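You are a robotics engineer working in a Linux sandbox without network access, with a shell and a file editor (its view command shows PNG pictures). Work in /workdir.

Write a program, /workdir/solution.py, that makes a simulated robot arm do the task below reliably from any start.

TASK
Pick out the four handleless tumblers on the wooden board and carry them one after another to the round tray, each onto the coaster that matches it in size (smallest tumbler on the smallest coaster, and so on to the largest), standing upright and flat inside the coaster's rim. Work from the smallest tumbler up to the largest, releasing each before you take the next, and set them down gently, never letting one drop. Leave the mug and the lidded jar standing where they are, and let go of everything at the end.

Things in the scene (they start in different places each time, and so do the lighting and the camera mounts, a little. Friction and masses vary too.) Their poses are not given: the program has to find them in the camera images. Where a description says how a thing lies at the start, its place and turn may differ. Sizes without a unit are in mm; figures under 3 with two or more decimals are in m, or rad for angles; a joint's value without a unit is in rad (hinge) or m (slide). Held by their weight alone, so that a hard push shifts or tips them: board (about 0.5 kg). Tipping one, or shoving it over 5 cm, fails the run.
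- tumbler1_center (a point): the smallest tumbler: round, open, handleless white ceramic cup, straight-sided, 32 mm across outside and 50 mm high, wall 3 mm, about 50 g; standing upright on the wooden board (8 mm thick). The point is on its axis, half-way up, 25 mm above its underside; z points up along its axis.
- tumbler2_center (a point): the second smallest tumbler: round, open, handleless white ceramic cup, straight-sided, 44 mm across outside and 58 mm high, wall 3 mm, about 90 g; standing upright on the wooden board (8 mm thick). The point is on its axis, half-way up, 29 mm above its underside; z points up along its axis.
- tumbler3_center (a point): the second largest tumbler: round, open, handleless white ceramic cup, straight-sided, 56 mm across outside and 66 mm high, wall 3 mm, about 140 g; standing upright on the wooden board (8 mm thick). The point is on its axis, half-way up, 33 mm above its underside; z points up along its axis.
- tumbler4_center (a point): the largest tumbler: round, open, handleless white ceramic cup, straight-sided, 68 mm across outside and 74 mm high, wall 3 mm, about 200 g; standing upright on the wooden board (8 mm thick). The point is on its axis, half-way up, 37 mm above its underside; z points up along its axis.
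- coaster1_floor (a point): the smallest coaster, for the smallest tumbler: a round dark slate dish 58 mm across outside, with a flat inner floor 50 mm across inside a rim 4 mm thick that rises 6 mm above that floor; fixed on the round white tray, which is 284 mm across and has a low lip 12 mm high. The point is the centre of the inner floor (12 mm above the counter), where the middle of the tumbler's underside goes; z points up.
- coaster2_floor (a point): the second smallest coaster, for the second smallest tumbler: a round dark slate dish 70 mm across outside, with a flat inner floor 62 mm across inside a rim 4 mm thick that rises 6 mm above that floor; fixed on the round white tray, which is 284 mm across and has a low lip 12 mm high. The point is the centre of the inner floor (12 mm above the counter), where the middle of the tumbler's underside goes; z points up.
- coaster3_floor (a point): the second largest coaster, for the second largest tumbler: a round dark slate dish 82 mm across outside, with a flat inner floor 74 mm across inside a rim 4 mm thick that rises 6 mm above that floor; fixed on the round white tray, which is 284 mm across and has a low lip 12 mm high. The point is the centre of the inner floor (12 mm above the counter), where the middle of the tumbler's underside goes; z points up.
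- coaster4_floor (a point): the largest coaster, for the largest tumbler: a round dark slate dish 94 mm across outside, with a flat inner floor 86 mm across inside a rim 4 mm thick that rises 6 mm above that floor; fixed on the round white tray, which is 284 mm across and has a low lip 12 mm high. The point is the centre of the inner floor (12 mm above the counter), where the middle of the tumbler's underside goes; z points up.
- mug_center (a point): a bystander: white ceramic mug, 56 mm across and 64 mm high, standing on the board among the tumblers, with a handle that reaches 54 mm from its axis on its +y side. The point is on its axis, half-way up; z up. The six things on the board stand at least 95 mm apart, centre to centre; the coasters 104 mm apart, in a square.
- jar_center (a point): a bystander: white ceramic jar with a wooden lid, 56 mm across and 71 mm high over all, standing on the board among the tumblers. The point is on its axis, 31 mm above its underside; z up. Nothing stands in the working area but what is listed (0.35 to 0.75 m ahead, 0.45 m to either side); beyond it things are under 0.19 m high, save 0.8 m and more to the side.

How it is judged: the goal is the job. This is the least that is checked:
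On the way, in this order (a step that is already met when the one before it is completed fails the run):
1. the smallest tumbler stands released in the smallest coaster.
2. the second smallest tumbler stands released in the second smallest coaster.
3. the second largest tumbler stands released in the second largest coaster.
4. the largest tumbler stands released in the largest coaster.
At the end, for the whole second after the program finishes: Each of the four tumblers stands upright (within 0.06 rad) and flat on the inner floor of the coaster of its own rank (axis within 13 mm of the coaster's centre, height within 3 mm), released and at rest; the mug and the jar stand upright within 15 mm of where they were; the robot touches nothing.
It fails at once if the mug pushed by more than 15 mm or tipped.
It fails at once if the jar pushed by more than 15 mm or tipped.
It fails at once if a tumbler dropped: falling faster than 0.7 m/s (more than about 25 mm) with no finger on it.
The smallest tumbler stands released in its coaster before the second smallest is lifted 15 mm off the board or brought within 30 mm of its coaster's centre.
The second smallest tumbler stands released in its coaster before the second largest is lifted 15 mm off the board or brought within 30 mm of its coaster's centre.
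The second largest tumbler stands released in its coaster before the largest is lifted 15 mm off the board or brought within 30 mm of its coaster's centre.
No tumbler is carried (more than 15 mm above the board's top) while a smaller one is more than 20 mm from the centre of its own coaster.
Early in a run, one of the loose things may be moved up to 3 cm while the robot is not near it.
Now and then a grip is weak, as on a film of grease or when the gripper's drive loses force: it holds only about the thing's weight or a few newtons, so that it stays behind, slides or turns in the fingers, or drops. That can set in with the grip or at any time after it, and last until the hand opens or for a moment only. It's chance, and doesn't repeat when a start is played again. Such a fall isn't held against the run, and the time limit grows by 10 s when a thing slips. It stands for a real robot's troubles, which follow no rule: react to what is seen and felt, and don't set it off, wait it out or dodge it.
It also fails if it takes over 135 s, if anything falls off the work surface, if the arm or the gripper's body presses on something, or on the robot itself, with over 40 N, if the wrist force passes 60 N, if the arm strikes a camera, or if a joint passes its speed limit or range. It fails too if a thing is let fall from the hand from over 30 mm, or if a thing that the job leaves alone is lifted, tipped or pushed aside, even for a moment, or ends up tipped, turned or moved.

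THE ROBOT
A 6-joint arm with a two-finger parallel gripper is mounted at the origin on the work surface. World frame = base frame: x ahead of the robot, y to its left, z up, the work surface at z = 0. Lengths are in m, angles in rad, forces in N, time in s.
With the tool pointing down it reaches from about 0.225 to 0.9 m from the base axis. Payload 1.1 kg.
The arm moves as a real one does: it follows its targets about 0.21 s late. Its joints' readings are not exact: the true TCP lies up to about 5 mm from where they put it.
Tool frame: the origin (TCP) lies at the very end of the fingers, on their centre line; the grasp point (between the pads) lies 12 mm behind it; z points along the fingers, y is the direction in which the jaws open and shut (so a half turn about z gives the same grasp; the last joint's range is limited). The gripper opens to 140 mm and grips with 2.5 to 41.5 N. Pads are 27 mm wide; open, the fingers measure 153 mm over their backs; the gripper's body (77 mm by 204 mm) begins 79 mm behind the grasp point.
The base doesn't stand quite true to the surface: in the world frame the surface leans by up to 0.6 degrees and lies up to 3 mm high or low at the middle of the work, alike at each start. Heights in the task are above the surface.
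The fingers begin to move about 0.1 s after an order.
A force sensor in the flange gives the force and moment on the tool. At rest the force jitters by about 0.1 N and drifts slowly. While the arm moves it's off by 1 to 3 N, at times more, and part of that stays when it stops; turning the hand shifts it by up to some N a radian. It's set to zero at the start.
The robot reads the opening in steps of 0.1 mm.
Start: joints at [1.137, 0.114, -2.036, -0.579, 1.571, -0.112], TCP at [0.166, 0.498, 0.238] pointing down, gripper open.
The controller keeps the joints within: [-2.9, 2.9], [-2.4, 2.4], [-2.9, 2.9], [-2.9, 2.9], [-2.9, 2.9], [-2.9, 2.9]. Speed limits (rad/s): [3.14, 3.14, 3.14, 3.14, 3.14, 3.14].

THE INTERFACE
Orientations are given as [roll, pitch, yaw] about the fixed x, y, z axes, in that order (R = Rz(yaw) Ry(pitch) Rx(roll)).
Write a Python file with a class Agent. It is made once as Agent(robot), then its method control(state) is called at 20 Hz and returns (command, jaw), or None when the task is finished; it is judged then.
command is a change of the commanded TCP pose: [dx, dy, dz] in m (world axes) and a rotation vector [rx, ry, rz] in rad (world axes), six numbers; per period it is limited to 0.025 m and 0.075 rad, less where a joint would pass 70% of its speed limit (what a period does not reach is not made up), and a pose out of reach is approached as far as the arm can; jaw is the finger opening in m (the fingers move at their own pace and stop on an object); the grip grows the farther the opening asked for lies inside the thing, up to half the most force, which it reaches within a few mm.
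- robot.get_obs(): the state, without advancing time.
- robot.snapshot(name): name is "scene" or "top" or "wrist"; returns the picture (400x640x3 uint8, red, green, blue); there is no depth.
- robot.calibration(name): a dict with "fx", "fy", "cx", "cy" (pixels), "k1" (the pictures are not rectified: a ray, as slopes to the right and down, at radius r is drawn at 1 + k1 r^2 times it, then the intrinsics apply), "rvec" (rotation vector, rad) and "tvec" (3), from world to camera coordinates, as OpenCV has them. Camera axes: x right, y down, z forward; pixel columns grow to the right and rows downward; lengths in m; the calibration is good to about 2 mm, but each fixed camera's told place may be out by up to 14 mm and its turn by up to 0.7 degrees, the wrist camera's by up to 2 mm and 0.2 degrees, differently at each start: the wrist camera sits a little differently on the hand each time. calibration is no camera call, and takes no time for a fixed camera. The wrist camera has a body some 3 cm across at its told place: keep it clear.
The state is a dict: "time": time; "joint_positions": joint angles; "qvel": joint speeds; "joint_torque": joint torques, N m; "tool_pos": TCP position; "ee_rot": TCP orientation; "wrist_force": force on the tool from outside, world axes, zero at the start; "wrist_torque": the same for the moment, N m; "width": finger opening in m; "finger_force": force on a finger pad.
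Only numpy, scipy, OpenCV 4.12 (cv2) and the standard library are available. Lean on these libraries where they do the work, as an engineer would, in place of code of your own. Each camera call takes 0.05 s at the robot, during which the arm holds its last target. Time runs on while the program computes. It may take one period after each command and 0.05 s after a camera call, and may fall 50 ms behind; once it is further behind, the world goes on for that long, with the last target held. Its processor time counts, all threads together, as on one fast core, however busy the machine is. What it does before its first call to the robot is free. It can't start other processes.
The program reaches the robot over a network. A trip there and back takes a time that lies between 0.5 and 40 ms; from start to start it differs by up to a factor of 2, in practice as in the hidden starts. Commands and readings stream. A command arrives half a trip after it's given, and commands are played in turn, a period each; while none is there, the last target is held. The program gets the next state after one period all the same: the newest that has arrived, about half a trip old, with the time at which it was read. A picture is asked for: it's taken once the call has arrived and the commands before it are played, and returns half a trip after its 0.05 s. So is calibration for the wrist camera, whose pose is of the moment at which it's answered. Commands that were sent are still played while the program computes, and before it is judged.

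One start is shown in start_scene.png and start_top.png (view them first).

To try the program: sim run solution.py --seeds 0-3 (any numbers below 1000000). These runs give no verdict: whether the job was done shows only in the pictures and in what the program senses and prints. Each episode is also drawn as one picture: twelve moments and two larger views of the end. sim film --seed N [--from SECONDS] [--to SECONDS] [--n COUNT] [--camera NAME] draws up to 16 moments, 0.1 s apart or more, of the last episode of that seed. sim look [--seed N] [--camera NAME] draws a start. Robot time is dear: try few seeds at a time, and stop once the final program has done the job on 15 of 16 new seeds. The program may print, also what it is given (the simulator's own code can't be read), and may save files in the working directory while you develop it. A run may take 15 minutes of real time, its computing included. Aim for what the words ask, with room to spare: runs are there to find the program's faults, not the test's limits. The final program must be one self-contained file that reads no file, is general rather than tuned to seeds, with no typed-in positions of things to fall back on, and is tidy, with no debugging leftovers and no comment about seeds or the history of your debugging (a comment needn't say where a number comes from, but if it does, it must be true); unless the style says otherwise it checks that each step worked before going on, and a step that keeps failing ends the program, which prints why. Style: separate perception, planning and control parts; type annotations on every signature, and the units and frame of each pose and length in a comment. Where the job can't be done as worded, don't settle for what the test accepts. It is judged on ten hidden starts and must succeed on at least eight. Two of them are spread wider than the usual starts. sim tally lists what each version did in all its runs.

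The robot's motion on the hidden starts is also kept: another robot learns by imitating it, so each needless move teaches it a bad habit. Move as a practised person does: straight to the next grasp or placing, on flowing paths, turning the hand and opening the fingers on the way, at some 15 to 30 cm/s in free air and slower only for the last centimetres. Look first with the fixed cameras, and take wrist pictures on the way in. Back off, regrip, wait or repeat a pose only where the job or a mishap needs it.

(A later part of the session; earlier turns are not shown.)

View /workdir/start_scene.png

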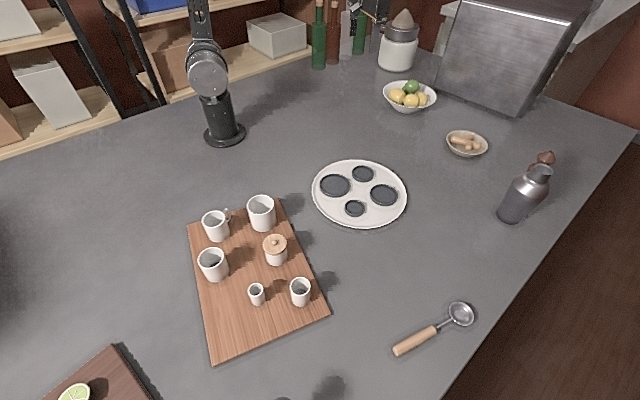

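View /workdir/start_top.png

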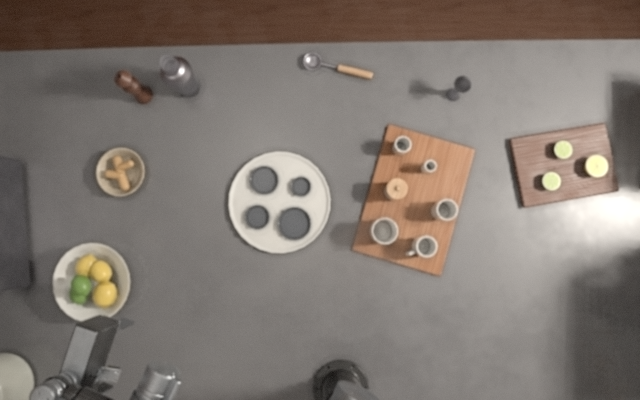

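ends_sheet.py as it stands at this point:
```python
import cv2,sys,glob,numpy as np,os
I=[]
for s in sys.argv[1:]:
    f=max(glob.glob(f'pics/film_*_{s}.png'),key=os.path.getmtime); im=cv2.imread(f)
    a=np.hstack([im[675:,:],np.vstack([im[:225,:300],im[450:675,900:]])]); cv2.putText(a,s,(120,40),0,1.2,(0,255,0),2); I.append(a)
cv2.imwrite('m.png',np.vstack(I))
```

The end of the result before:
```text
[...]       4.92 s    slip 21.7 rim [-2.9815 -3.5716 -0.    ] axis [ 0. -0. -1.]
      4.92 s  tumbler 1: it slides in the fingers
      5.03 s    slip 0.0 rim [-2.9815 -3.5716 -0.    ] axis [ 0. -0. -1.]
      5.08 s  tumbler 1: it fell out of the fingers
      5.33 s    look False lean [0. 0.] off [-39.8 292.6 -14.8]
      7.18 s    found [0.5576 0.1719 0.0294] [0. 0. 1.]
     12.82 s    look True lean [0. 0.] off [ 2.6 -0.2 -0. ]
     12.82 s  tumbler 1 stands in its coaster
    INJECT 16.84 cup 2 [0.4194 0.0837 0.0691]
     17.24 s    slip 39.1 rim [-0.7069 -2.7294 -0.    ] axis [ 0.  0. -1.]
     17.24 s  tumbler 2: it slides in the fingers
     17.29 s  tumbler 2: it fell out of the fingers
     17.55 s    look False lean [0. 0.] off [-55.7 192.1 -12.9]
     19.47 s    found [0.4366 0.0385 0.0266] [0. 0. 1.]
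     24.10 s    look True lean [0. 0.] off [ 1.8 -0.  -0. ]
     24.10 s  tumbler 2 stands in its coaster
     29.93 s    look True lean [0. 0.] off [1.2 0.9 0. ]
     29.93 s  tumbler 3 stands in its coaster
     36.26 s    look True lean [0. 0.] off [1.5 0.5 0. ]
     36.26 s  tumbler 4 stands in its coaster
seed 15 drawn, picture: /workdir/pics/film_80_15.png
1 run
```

```bash
cd /workdir && md5sum solution.py; sim run solution.py --seeds 50-53 | grep -v drawn; python3 ends_sheet.py 50 51 52 53
```

View /workdir/m.png

```text
8f2a696a2f95d5975ce527f655f2b1a9  solution.py
seed 50: ran (30.03 s, 0.13 s of it while the program computed)
  peaks (forces smoothed over 0.04 s; joint_speed as a share of its limit): {'wrist_N': 9.05, 'joint_speed': 0.28}
  printed:
      7.42 s  tumbler 1 stands in its coaster
     14.59 s  tumbler 2 stands in its coaster
     20.71 s  tumbler 3 stands in its coaster
     27.93 s  tumbler 4 stands in its coaster
seed 51: ran (31.89 s, 0.19 s of it while the program computed)
  peaks (forces smoothed over 0.04 s; joint_speed as a share of its limit): {'wrist_N': 13.57, 'joint_speed': 0.25}
  printed:
      8.32 s  tumbler 1 stands in its coaster
     11.82 s  tumbler 2: the grip lost its force
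     17.75 s  tumbler 2 stands in its coaster
     23.82 s  tumbler 3 stands in its coaster
     29.79 s  tumbler 4 stands in its coaster
seed 52: ran (34.53 s, 0.12 s of it while the program computed)
  peaks (forces smoothed over 0.04 s; joint_speed as a share of its limit): {'wrist_N': 11.87, 'joint_speed': 0.27}
  printed:
      7.15 s  tumbler 1: the grip lost its force
     10.31 s  tumbler 1 stands in its coaster
     18.03 s  tumbler 2 stands in its coaster
     24.95 s  tumbler 3 stands in its coaster
     32.42 s  tumbler 4 stands in its coaster
seed 53: ran (30.74 s, 0.21 s of it while the program computed)
  peaks (forces smoothed over 0.04 s; joint_speed as a share of its limit): {'wrist_N': 14.34, 'joint_speed': 0.28}
  printed:
      8.23 s  tumbler 1 stands in its coaster
     13.70 s  tumbler 2 stands in its coaster
     17.06 s  tumbler 3: the grip lost its force
     22.77 s  tumbler 3 stands in its coaster
     28.64 s  tumbler 4 stands in its coaster
4 run
```

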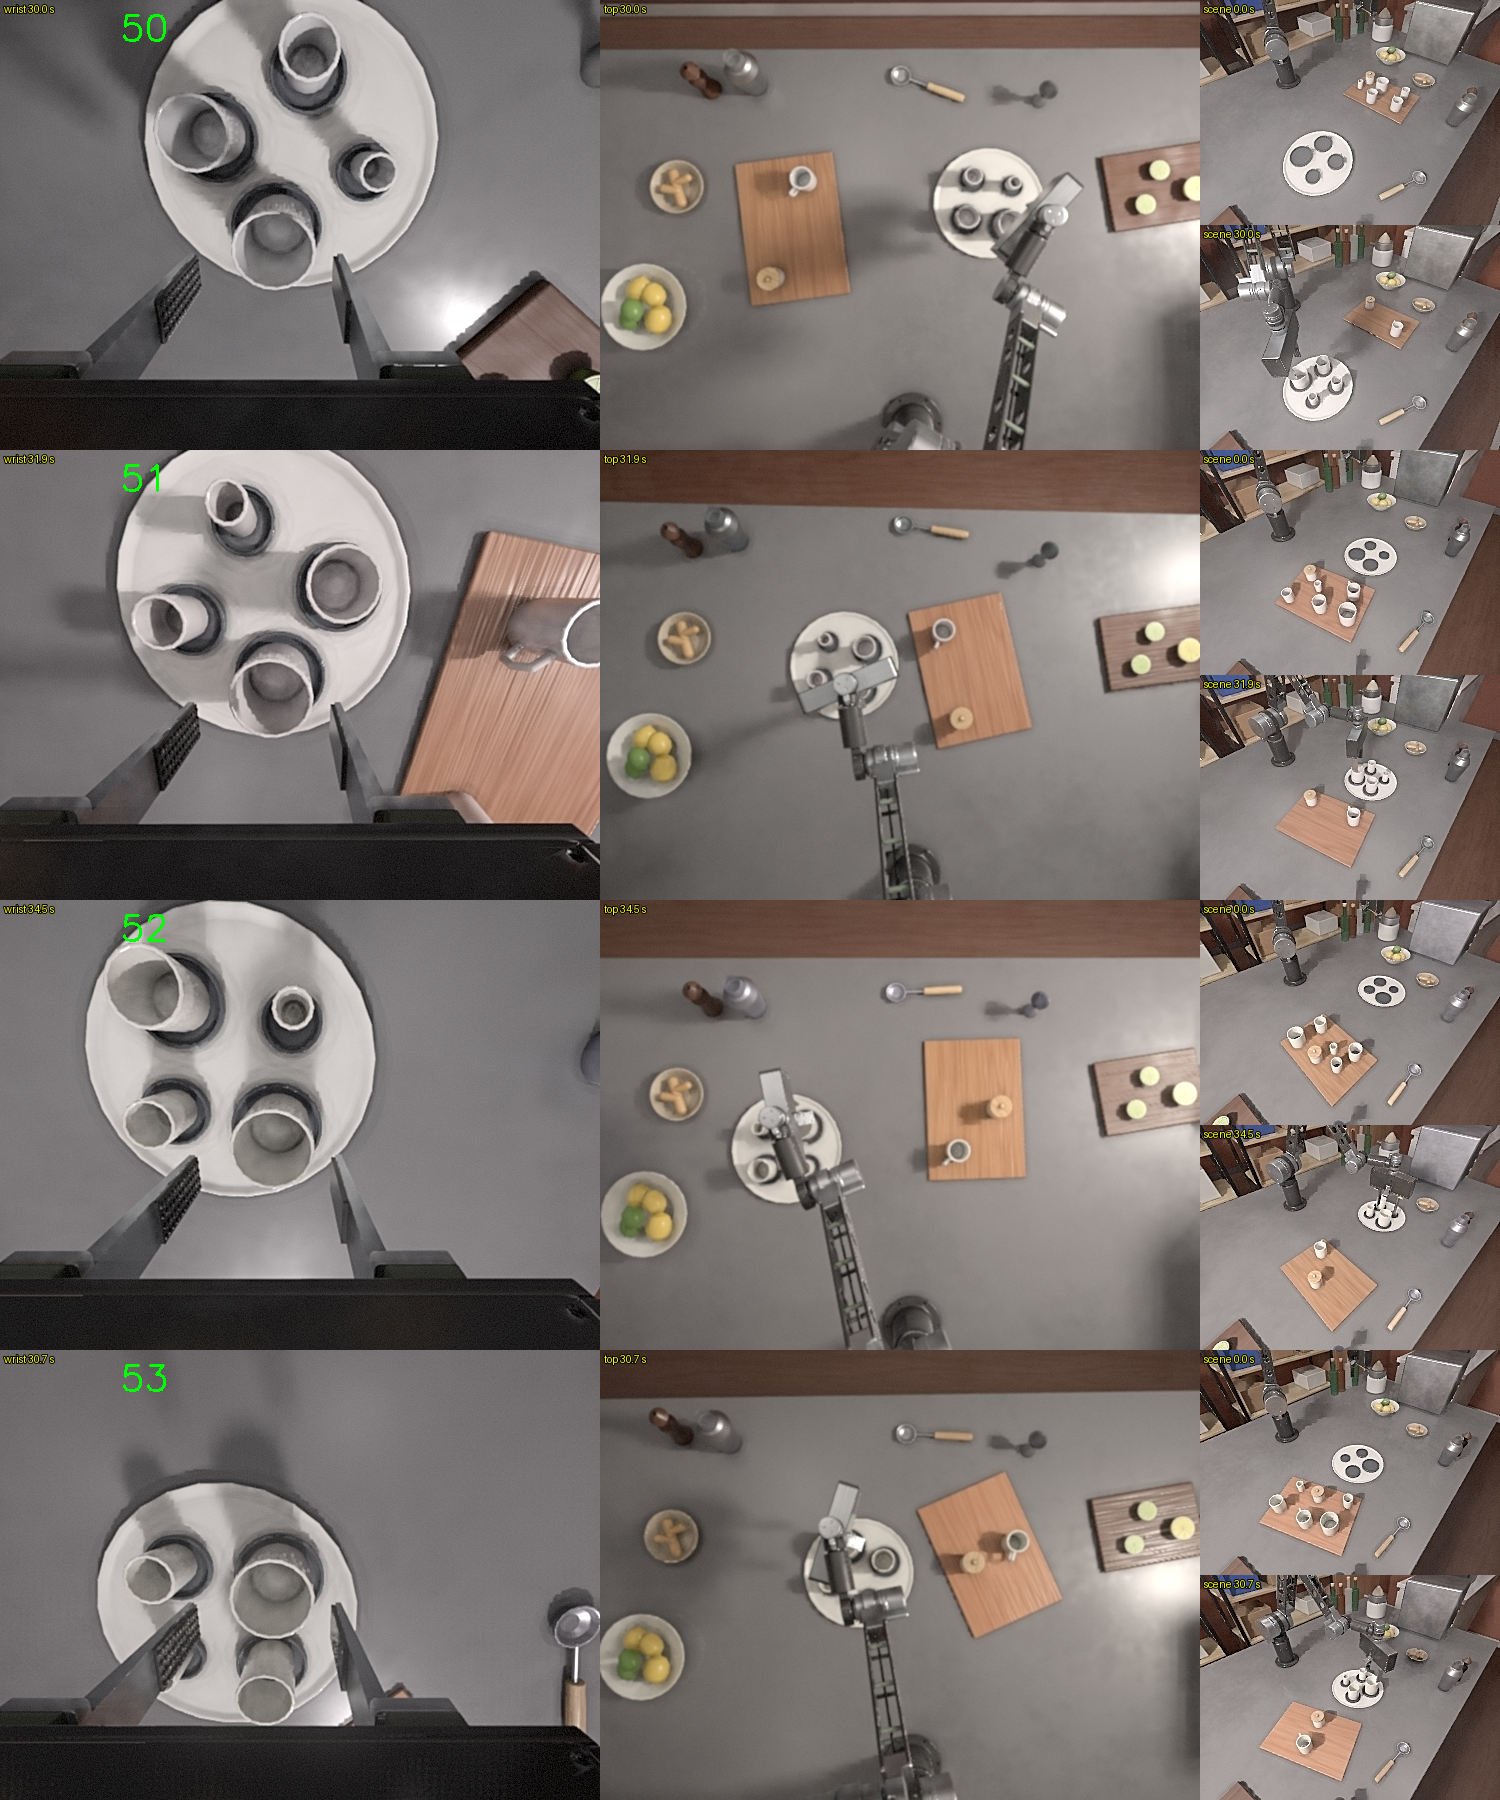

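```bash
cd /workdir && sim run solution.py --seeds 54-57 | grep -v drawn; python3 ends_sheet.py 54 55 56 57
```

View /workdir/m.png

```text
seed 54: ran (35.85 s, 0.23 s of it while the program computed)
  peaks (forces smoothed over 0.04 s; joint_speed as a share of its limit): {'wrist_N': 15.38, 'joint_speed': 0.29}
  printed:
      8.71 s  tumbler 1 stands in its coaster
     12.18 s  tumbler 2: the grip lost its force
     17.24 s  tumbler 2 stands in its coaster
     20.85 s  tumbler 3: the grip lost its force
     28.23 s  tumbler 3 stands in its coaster
     33.75 s  tumbler 4 stands in its coaster
seed 55: ran (32.79 s, 0.13 s of it while the program computed)
  peaks (forces smoothed over 0.04 s; joint_speed as a share of its limit): {'wrist_N': 12.86, 'joint_speed': 0.25}
  printed:
      9.32 s  tumbler 1 stands in its coaster
     17.04 s  tumbler 2 stands in its coaster
     24.77 s  tumbler 3 stands in its coaster
     30.69 s  tumbler 4 stands in its coaster
seed 56: ran (28.95 s, 0.12 s of it while the program computed)
  peaks (forces smoothed over 0.04 s; joint_speed as a share of its limit): {'wrist_N': 10.52, 'joint_speed': 0.25}
  printed:
      7.80 s  tumbler 1 stands in its coaster
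     14.12 s  tumbler 2 stands in its coaster
     20.58 s  tumbler 3 stands in its coaster
     26.85 s  tumbler 4 stands in its coaster
seed 57: ran (28.36 s, 0.12 s of it while the program computed)
  peaks (forces smoothed over 0.04 s; joint_speed as a share of its limit): {'wrist_N': 9.5, 'joint_speed': 0.25}
  printed:
      7.60 s  tumbler 1 stands in its coaster
     14.07 s  tumbler 2 stands in its coaster
     20.24 s  tumbler 3 stands in its coaster
     26.26 s  tumbler 4 stands in its coaster
4 run
```

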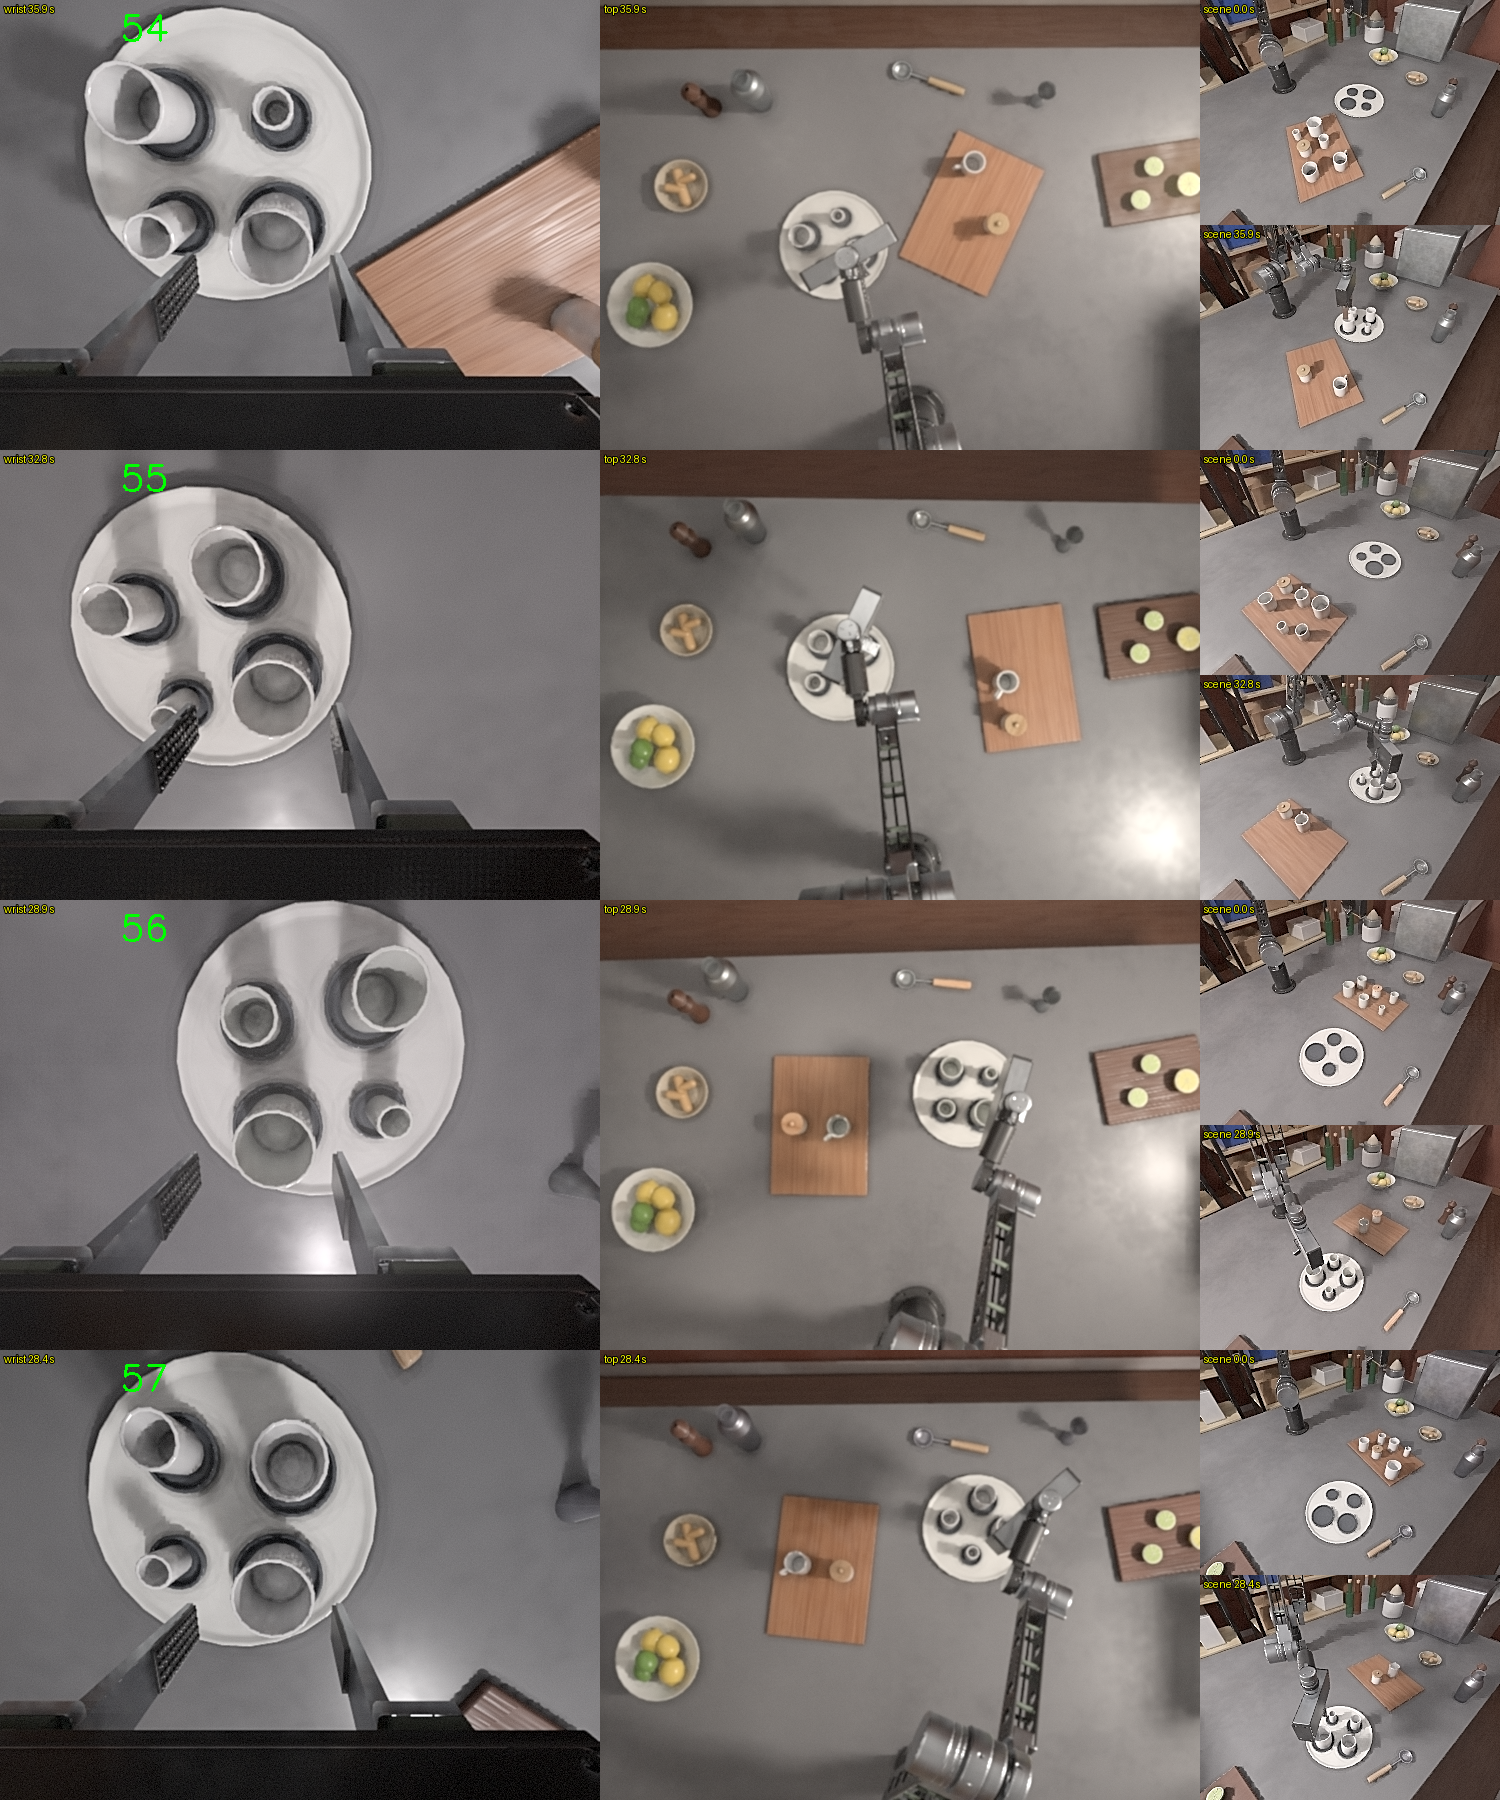

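```bash
cd /workdir && sim run solution.py --seeds 58-61 | grep -v drawn; python3 ends_sheet.py 58 59 60 61
```

View /workdir/m.png

```text
seed 58: ran (30.32 s, 0.15 s of it while the program computed)
  peaks (forces smoothed over 0.04 s; joint_speed as a share of its limit): {'wrist_N': 8.5, 'joint_speed': 0.24}
  printed:
      8.47 s  tumbler 1 stands in its coaster
     14.33 s  tumbler 2 stands in its coaster
     19.05 s  tumbler 3 stands in its coaster
     22.01 s  tumbler 4: the grip lost its force
     28.23 s  tumbler 4 stands in its coaster
seed 59: ran (31.52 s, 0.16 s of it while the program computed)
  peaks (forces smoothed over 0.04 s; joint_speed as a share of its limit): {'wrist_N': 8.32, 'joint_speed': 0.25}
  printed:
      9.24 s  tumbler 1 stands in its coaster
     16.07 s  tumbler 2 stands in its coaster
     22.79 s  tumbler 3 stands in its coaster
     29.42 s  tumbler 4 stands in its coaster
seed 60: ran (29.69 s, 0.24 s of it while the program computed)
  peaks (forces smoothed over 0.04 s; joint_speed as a share of its limit): {'wrist_N': 13.76, 'joint_speed': 0.31}
  printed:
      9.47 s  tumbler 1 stands in its coaster
     15.59 s  tumbler 2 stands in its coaster
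     20.77 s  tumbler 3 stands in its coaster
     27.59 s  tumbler 4 stands in its coaster
seed 61: ran (29.01 s, 0.13 s of it while the program computed)
  peaks (forces smoothed over 0.04 s; joint_speed as a share of its limit): {'wrist_N': 14.01, 'joint_speed': 0.26}
  printed:
      8.37 s  tumbler 1 stands in its coaster
     14.60 s  tumbler 2 stands in its coaster
     20.68 s  tumbler 3 stands in its coaster
     26.91 s  tumbler 4 stands in its coaster
4 run
```

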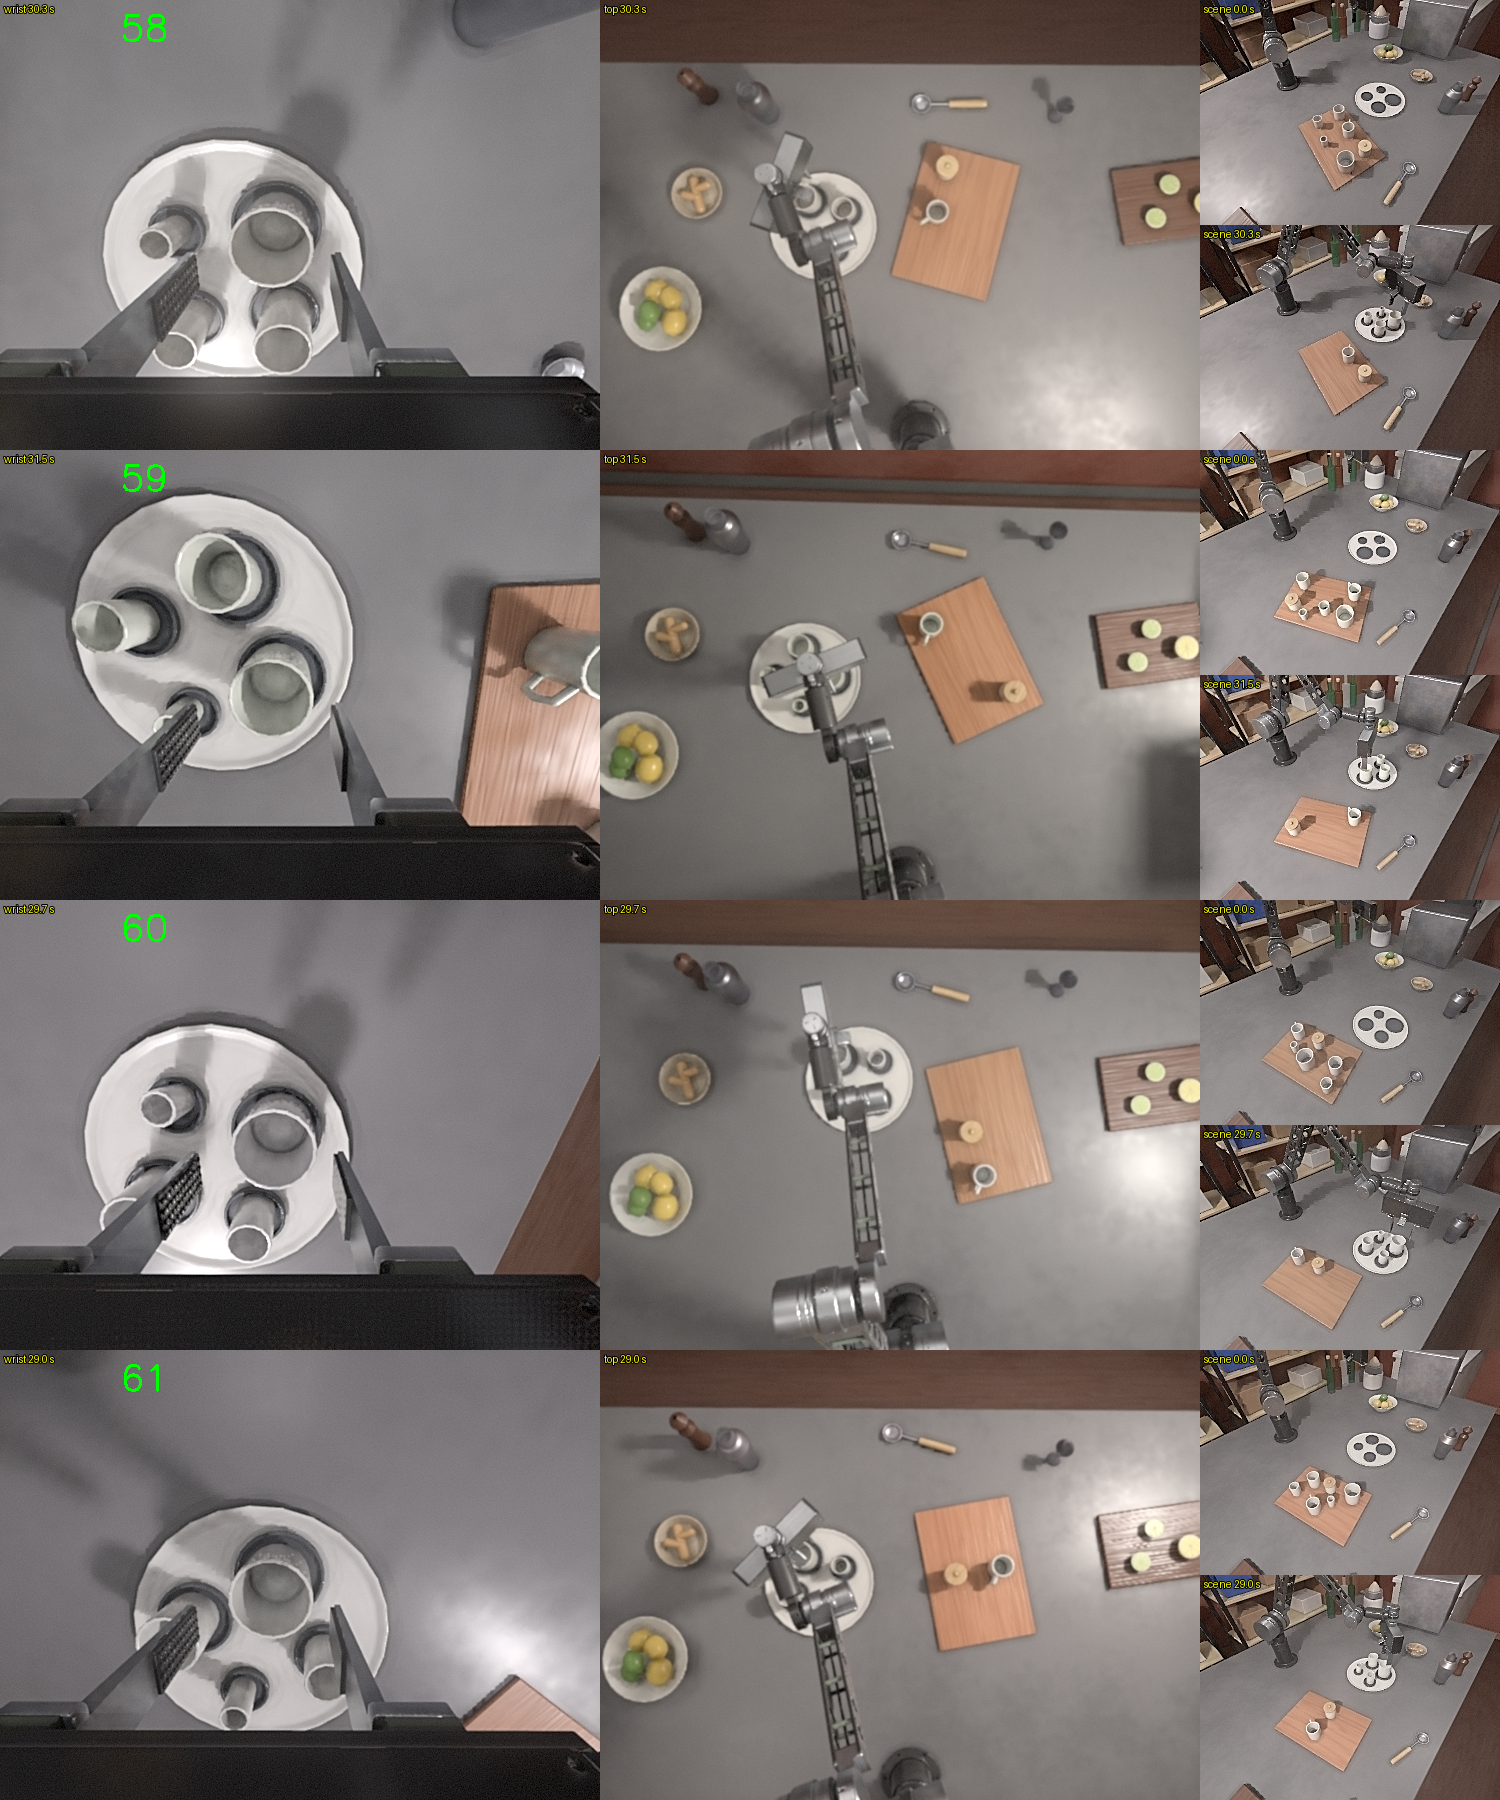

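```bash
cd /workdir && sim run solution.py --seeds 62-65 | grep -v drawn; python3 ends_sheet.py 62 63 64 65; sim tally; md5sum solution.py; grep -nEi "seed|debug|DBG|open\(|print\(" solution.py; wc -l solution.py
```

View /workdir/m.png

```text
seed 62: ran (33.42 s, 0.13 s of it while the program computed)
  peaks (forces smoothed over 0.04 s; joint_speed as a share of its limit): {'wrist_N': 12.59, 'joint_speed': 0.23}
  printed:
      9.76 s  tumbler 1 stands in its coaster
     16.27 s  tumbler 2 stands in its coaster
     22.44 s  tumbler 3 stands in its coaster
     25.85 s  tumbler 4: it does not come along
     31.32 s  tumbler 4 stands in its coaster
seed 63: ran (30.67 s, 0.14 s of it while the program computed)
  peaks (forces smoothed over 0.04 s; joint_speed as a share of its limit): {'wrist_N': 8.99, 'joint_speed': 0.31}
  printed:
      8.52 s  tumbler 1 stands in its coaster
     14.68 s  tumbler 2 stands in its coaster
     20.71 s  tumbler 3 stands in its coaster
     28.57 s  tumbler 4 stands in its coaster
seed 64: ran (30.56 s, 0.12 s of it while the program computed)
  peaks (forces smoothed over 0.04 s; joint_speed as a share of its limit): {'wrist_N': 11.33, 'joint_speed': 0.23}
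  printed:
      8.25 s  tumbler 1 stands in its coaster
     14.17 s  tumbler 2 stands in its coaster
     21.68 s  tumbler 3 stands in its coaster
     28.46 s  tumbler 4 stands in its coaster
seed 65: ran (27.45 s, 0.23 s of it while the program computed)
  peaks (forces smoothed over 0.04 s; joint_speed as a share of its limit): {'wrist_N': 10.4, 'joint_speed': 0.22}
  printed:
      9.36 s  tumbler 1 stands in its coaster
     14.87 s  tumbler 2 stands in its coaster
     20.13 s  tumbler 3 stands in its coaster
     25.40 s  tumbler 4 stands in its coaster
4 run
versions 1-14: 46 runs
version 15, devends.py: 2 runs, on seeds 24-25; peak wrist force 43 N, highest fall 0 mm, largest shift of a thing to be left alone 4 mm
version 16, devends.py: 3 runs, on seeds 24-25,27; peak wrist force 42 N, highest fall 4 mm, largest shift of a thing to be left alone 5 mm
version 17, devends.py: 2 runs, on seeds 24,26; peak wrist force 53 N, highest fall 2 mm, largest shift of a thing to be left alone 0 mm
version 18, devends.py: 2 runs, on seeds 24,26; peak wrist force 13 N, highest fall 2 mm, largest shift of a thing to be left alone 0 mm
version 19, solution.py: 4 runs, on seeds 30-33; peak wrist force 15 N, highest fall 0 mm, largest shift of a thing to be left alone 0 mm
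version 20, solution.py: 12 runs, on seeds 34-45; peak wrist force 25 N, highest fall 0 mm, largest shift of a thing to be left alone 0 mm
version 21, dev.py: 2 runs, on seeds 34,45; peak wrist force 16 N, highest fall 0 mm, largest shift of a thing to be left alone 0 mm
version 22, solution.py: 4 runs, on seeds 46-49; peak wrist force 31 N, highest fall 0 mm, largest shift of a thing to be left alone 0 mm
version 23, dev.py: 1 runs, on seeds 49; peak wrist force 12 N, highest fall 0 mm, largest shift of a thing to be left alone 0 mm
version 24, dev.py: 1 runs, on seeds 49; peak wrist force 16 N, highest fall 0 mm, largest shift of a thing to be left alone 0 mm
version 25, devdrop.py: 1 runs, on seeds 15; peak wrist force 13 N, highest fall 35 mm, largest shift of a thing to be left alone 0 mm
version 26, solution.py as it stands: 16 runs, on seeds 50-65; peak wrist force 15 N, highest fall 0 mm, largest shift of a thing to be left alone 0 mm
8f2a696a2f95d5975ce527f655f2b1a9  solution.py
1279:            print(f"Stopped: {reason}")
1284:        print(f"{self.arm.state['time']:6.2f} s  {news}")
1716 solution.py
```

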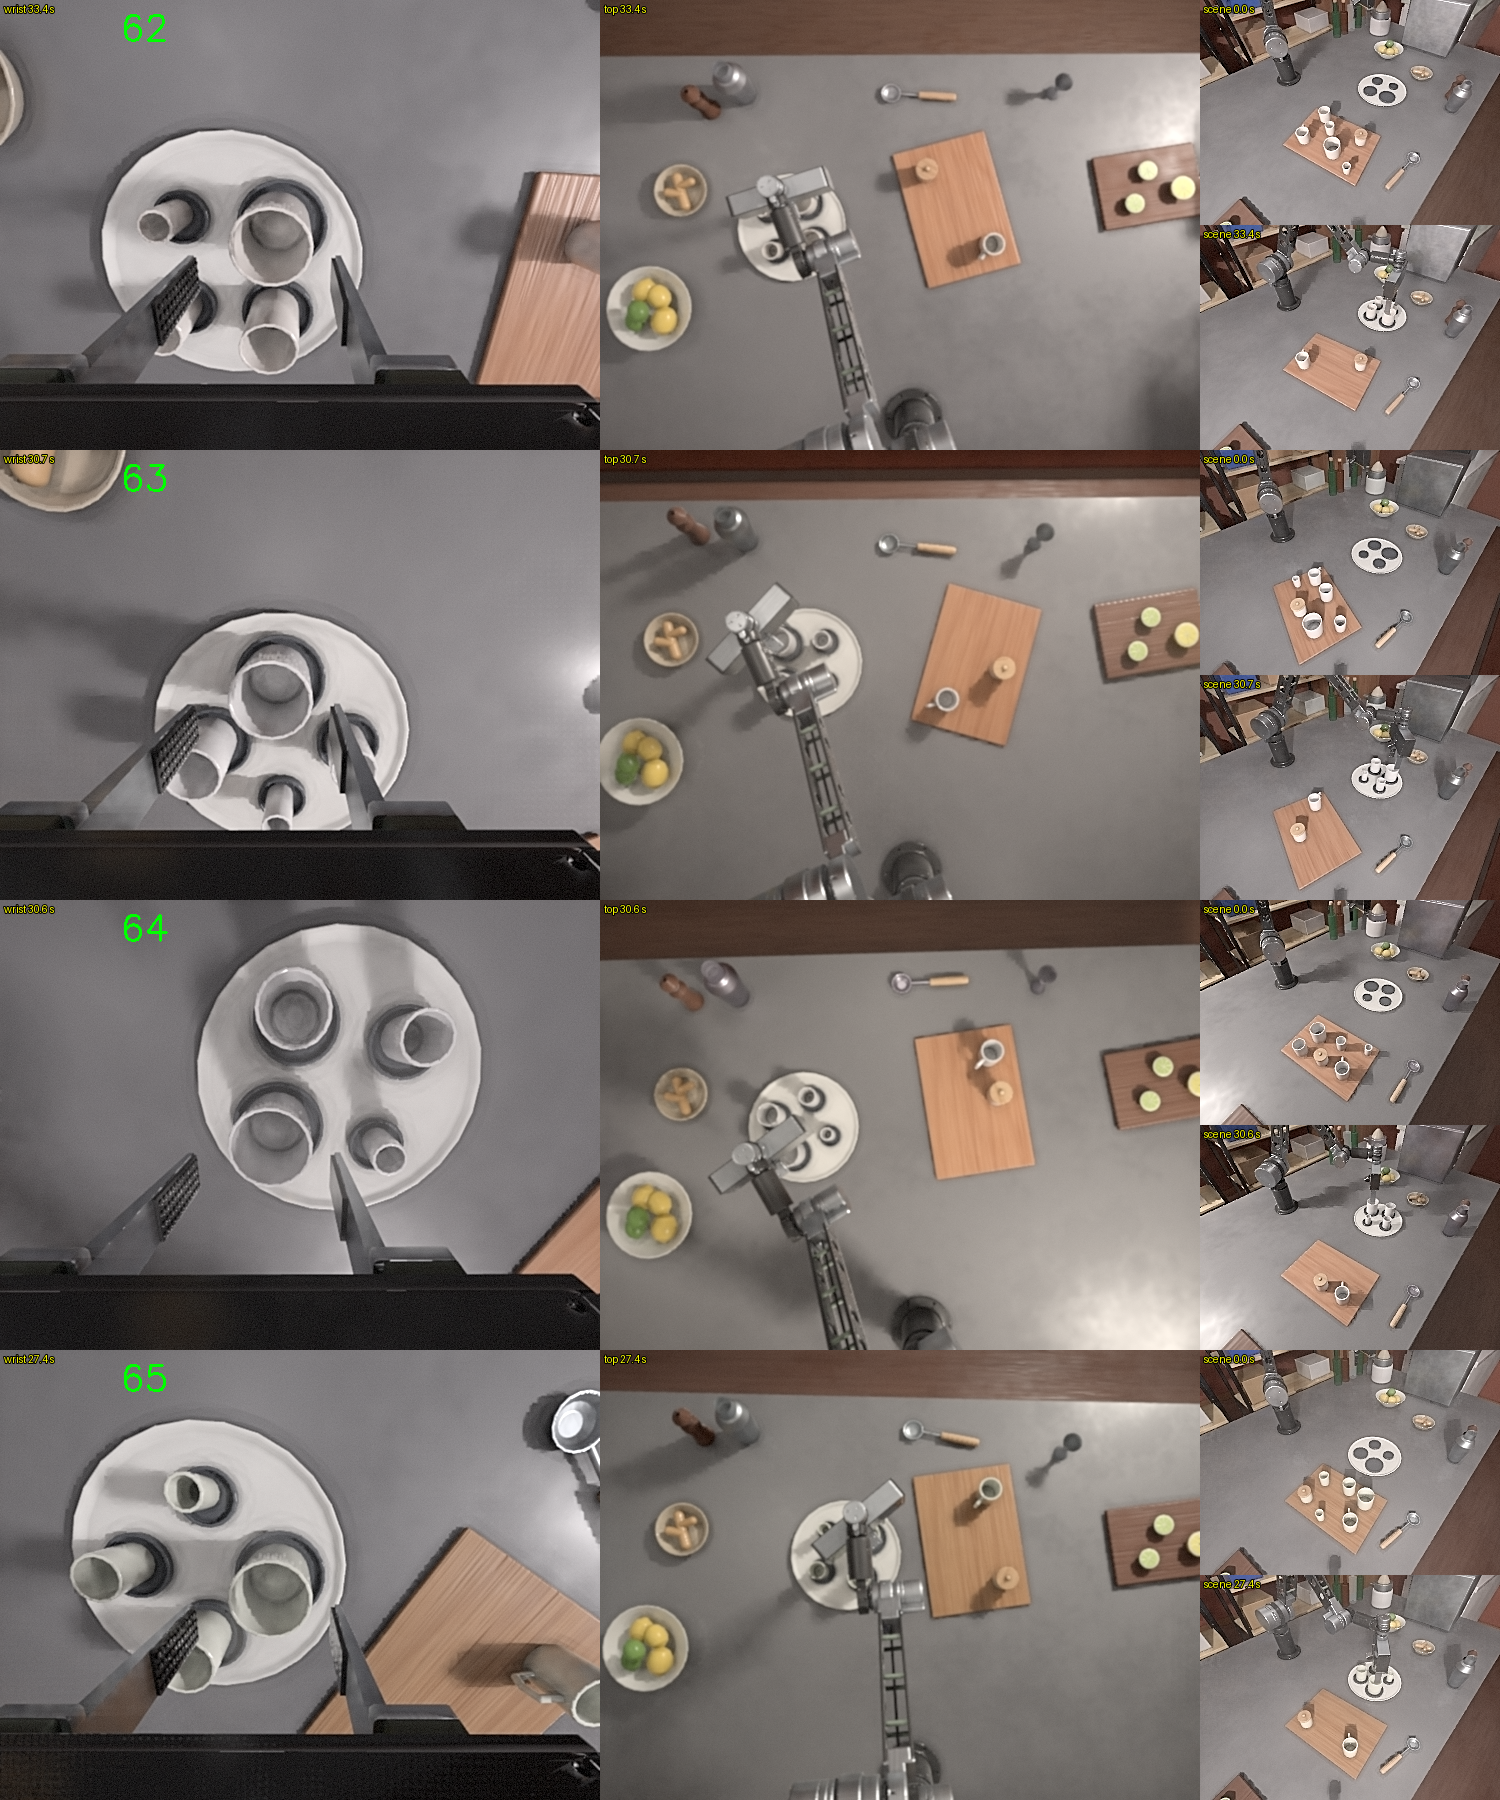

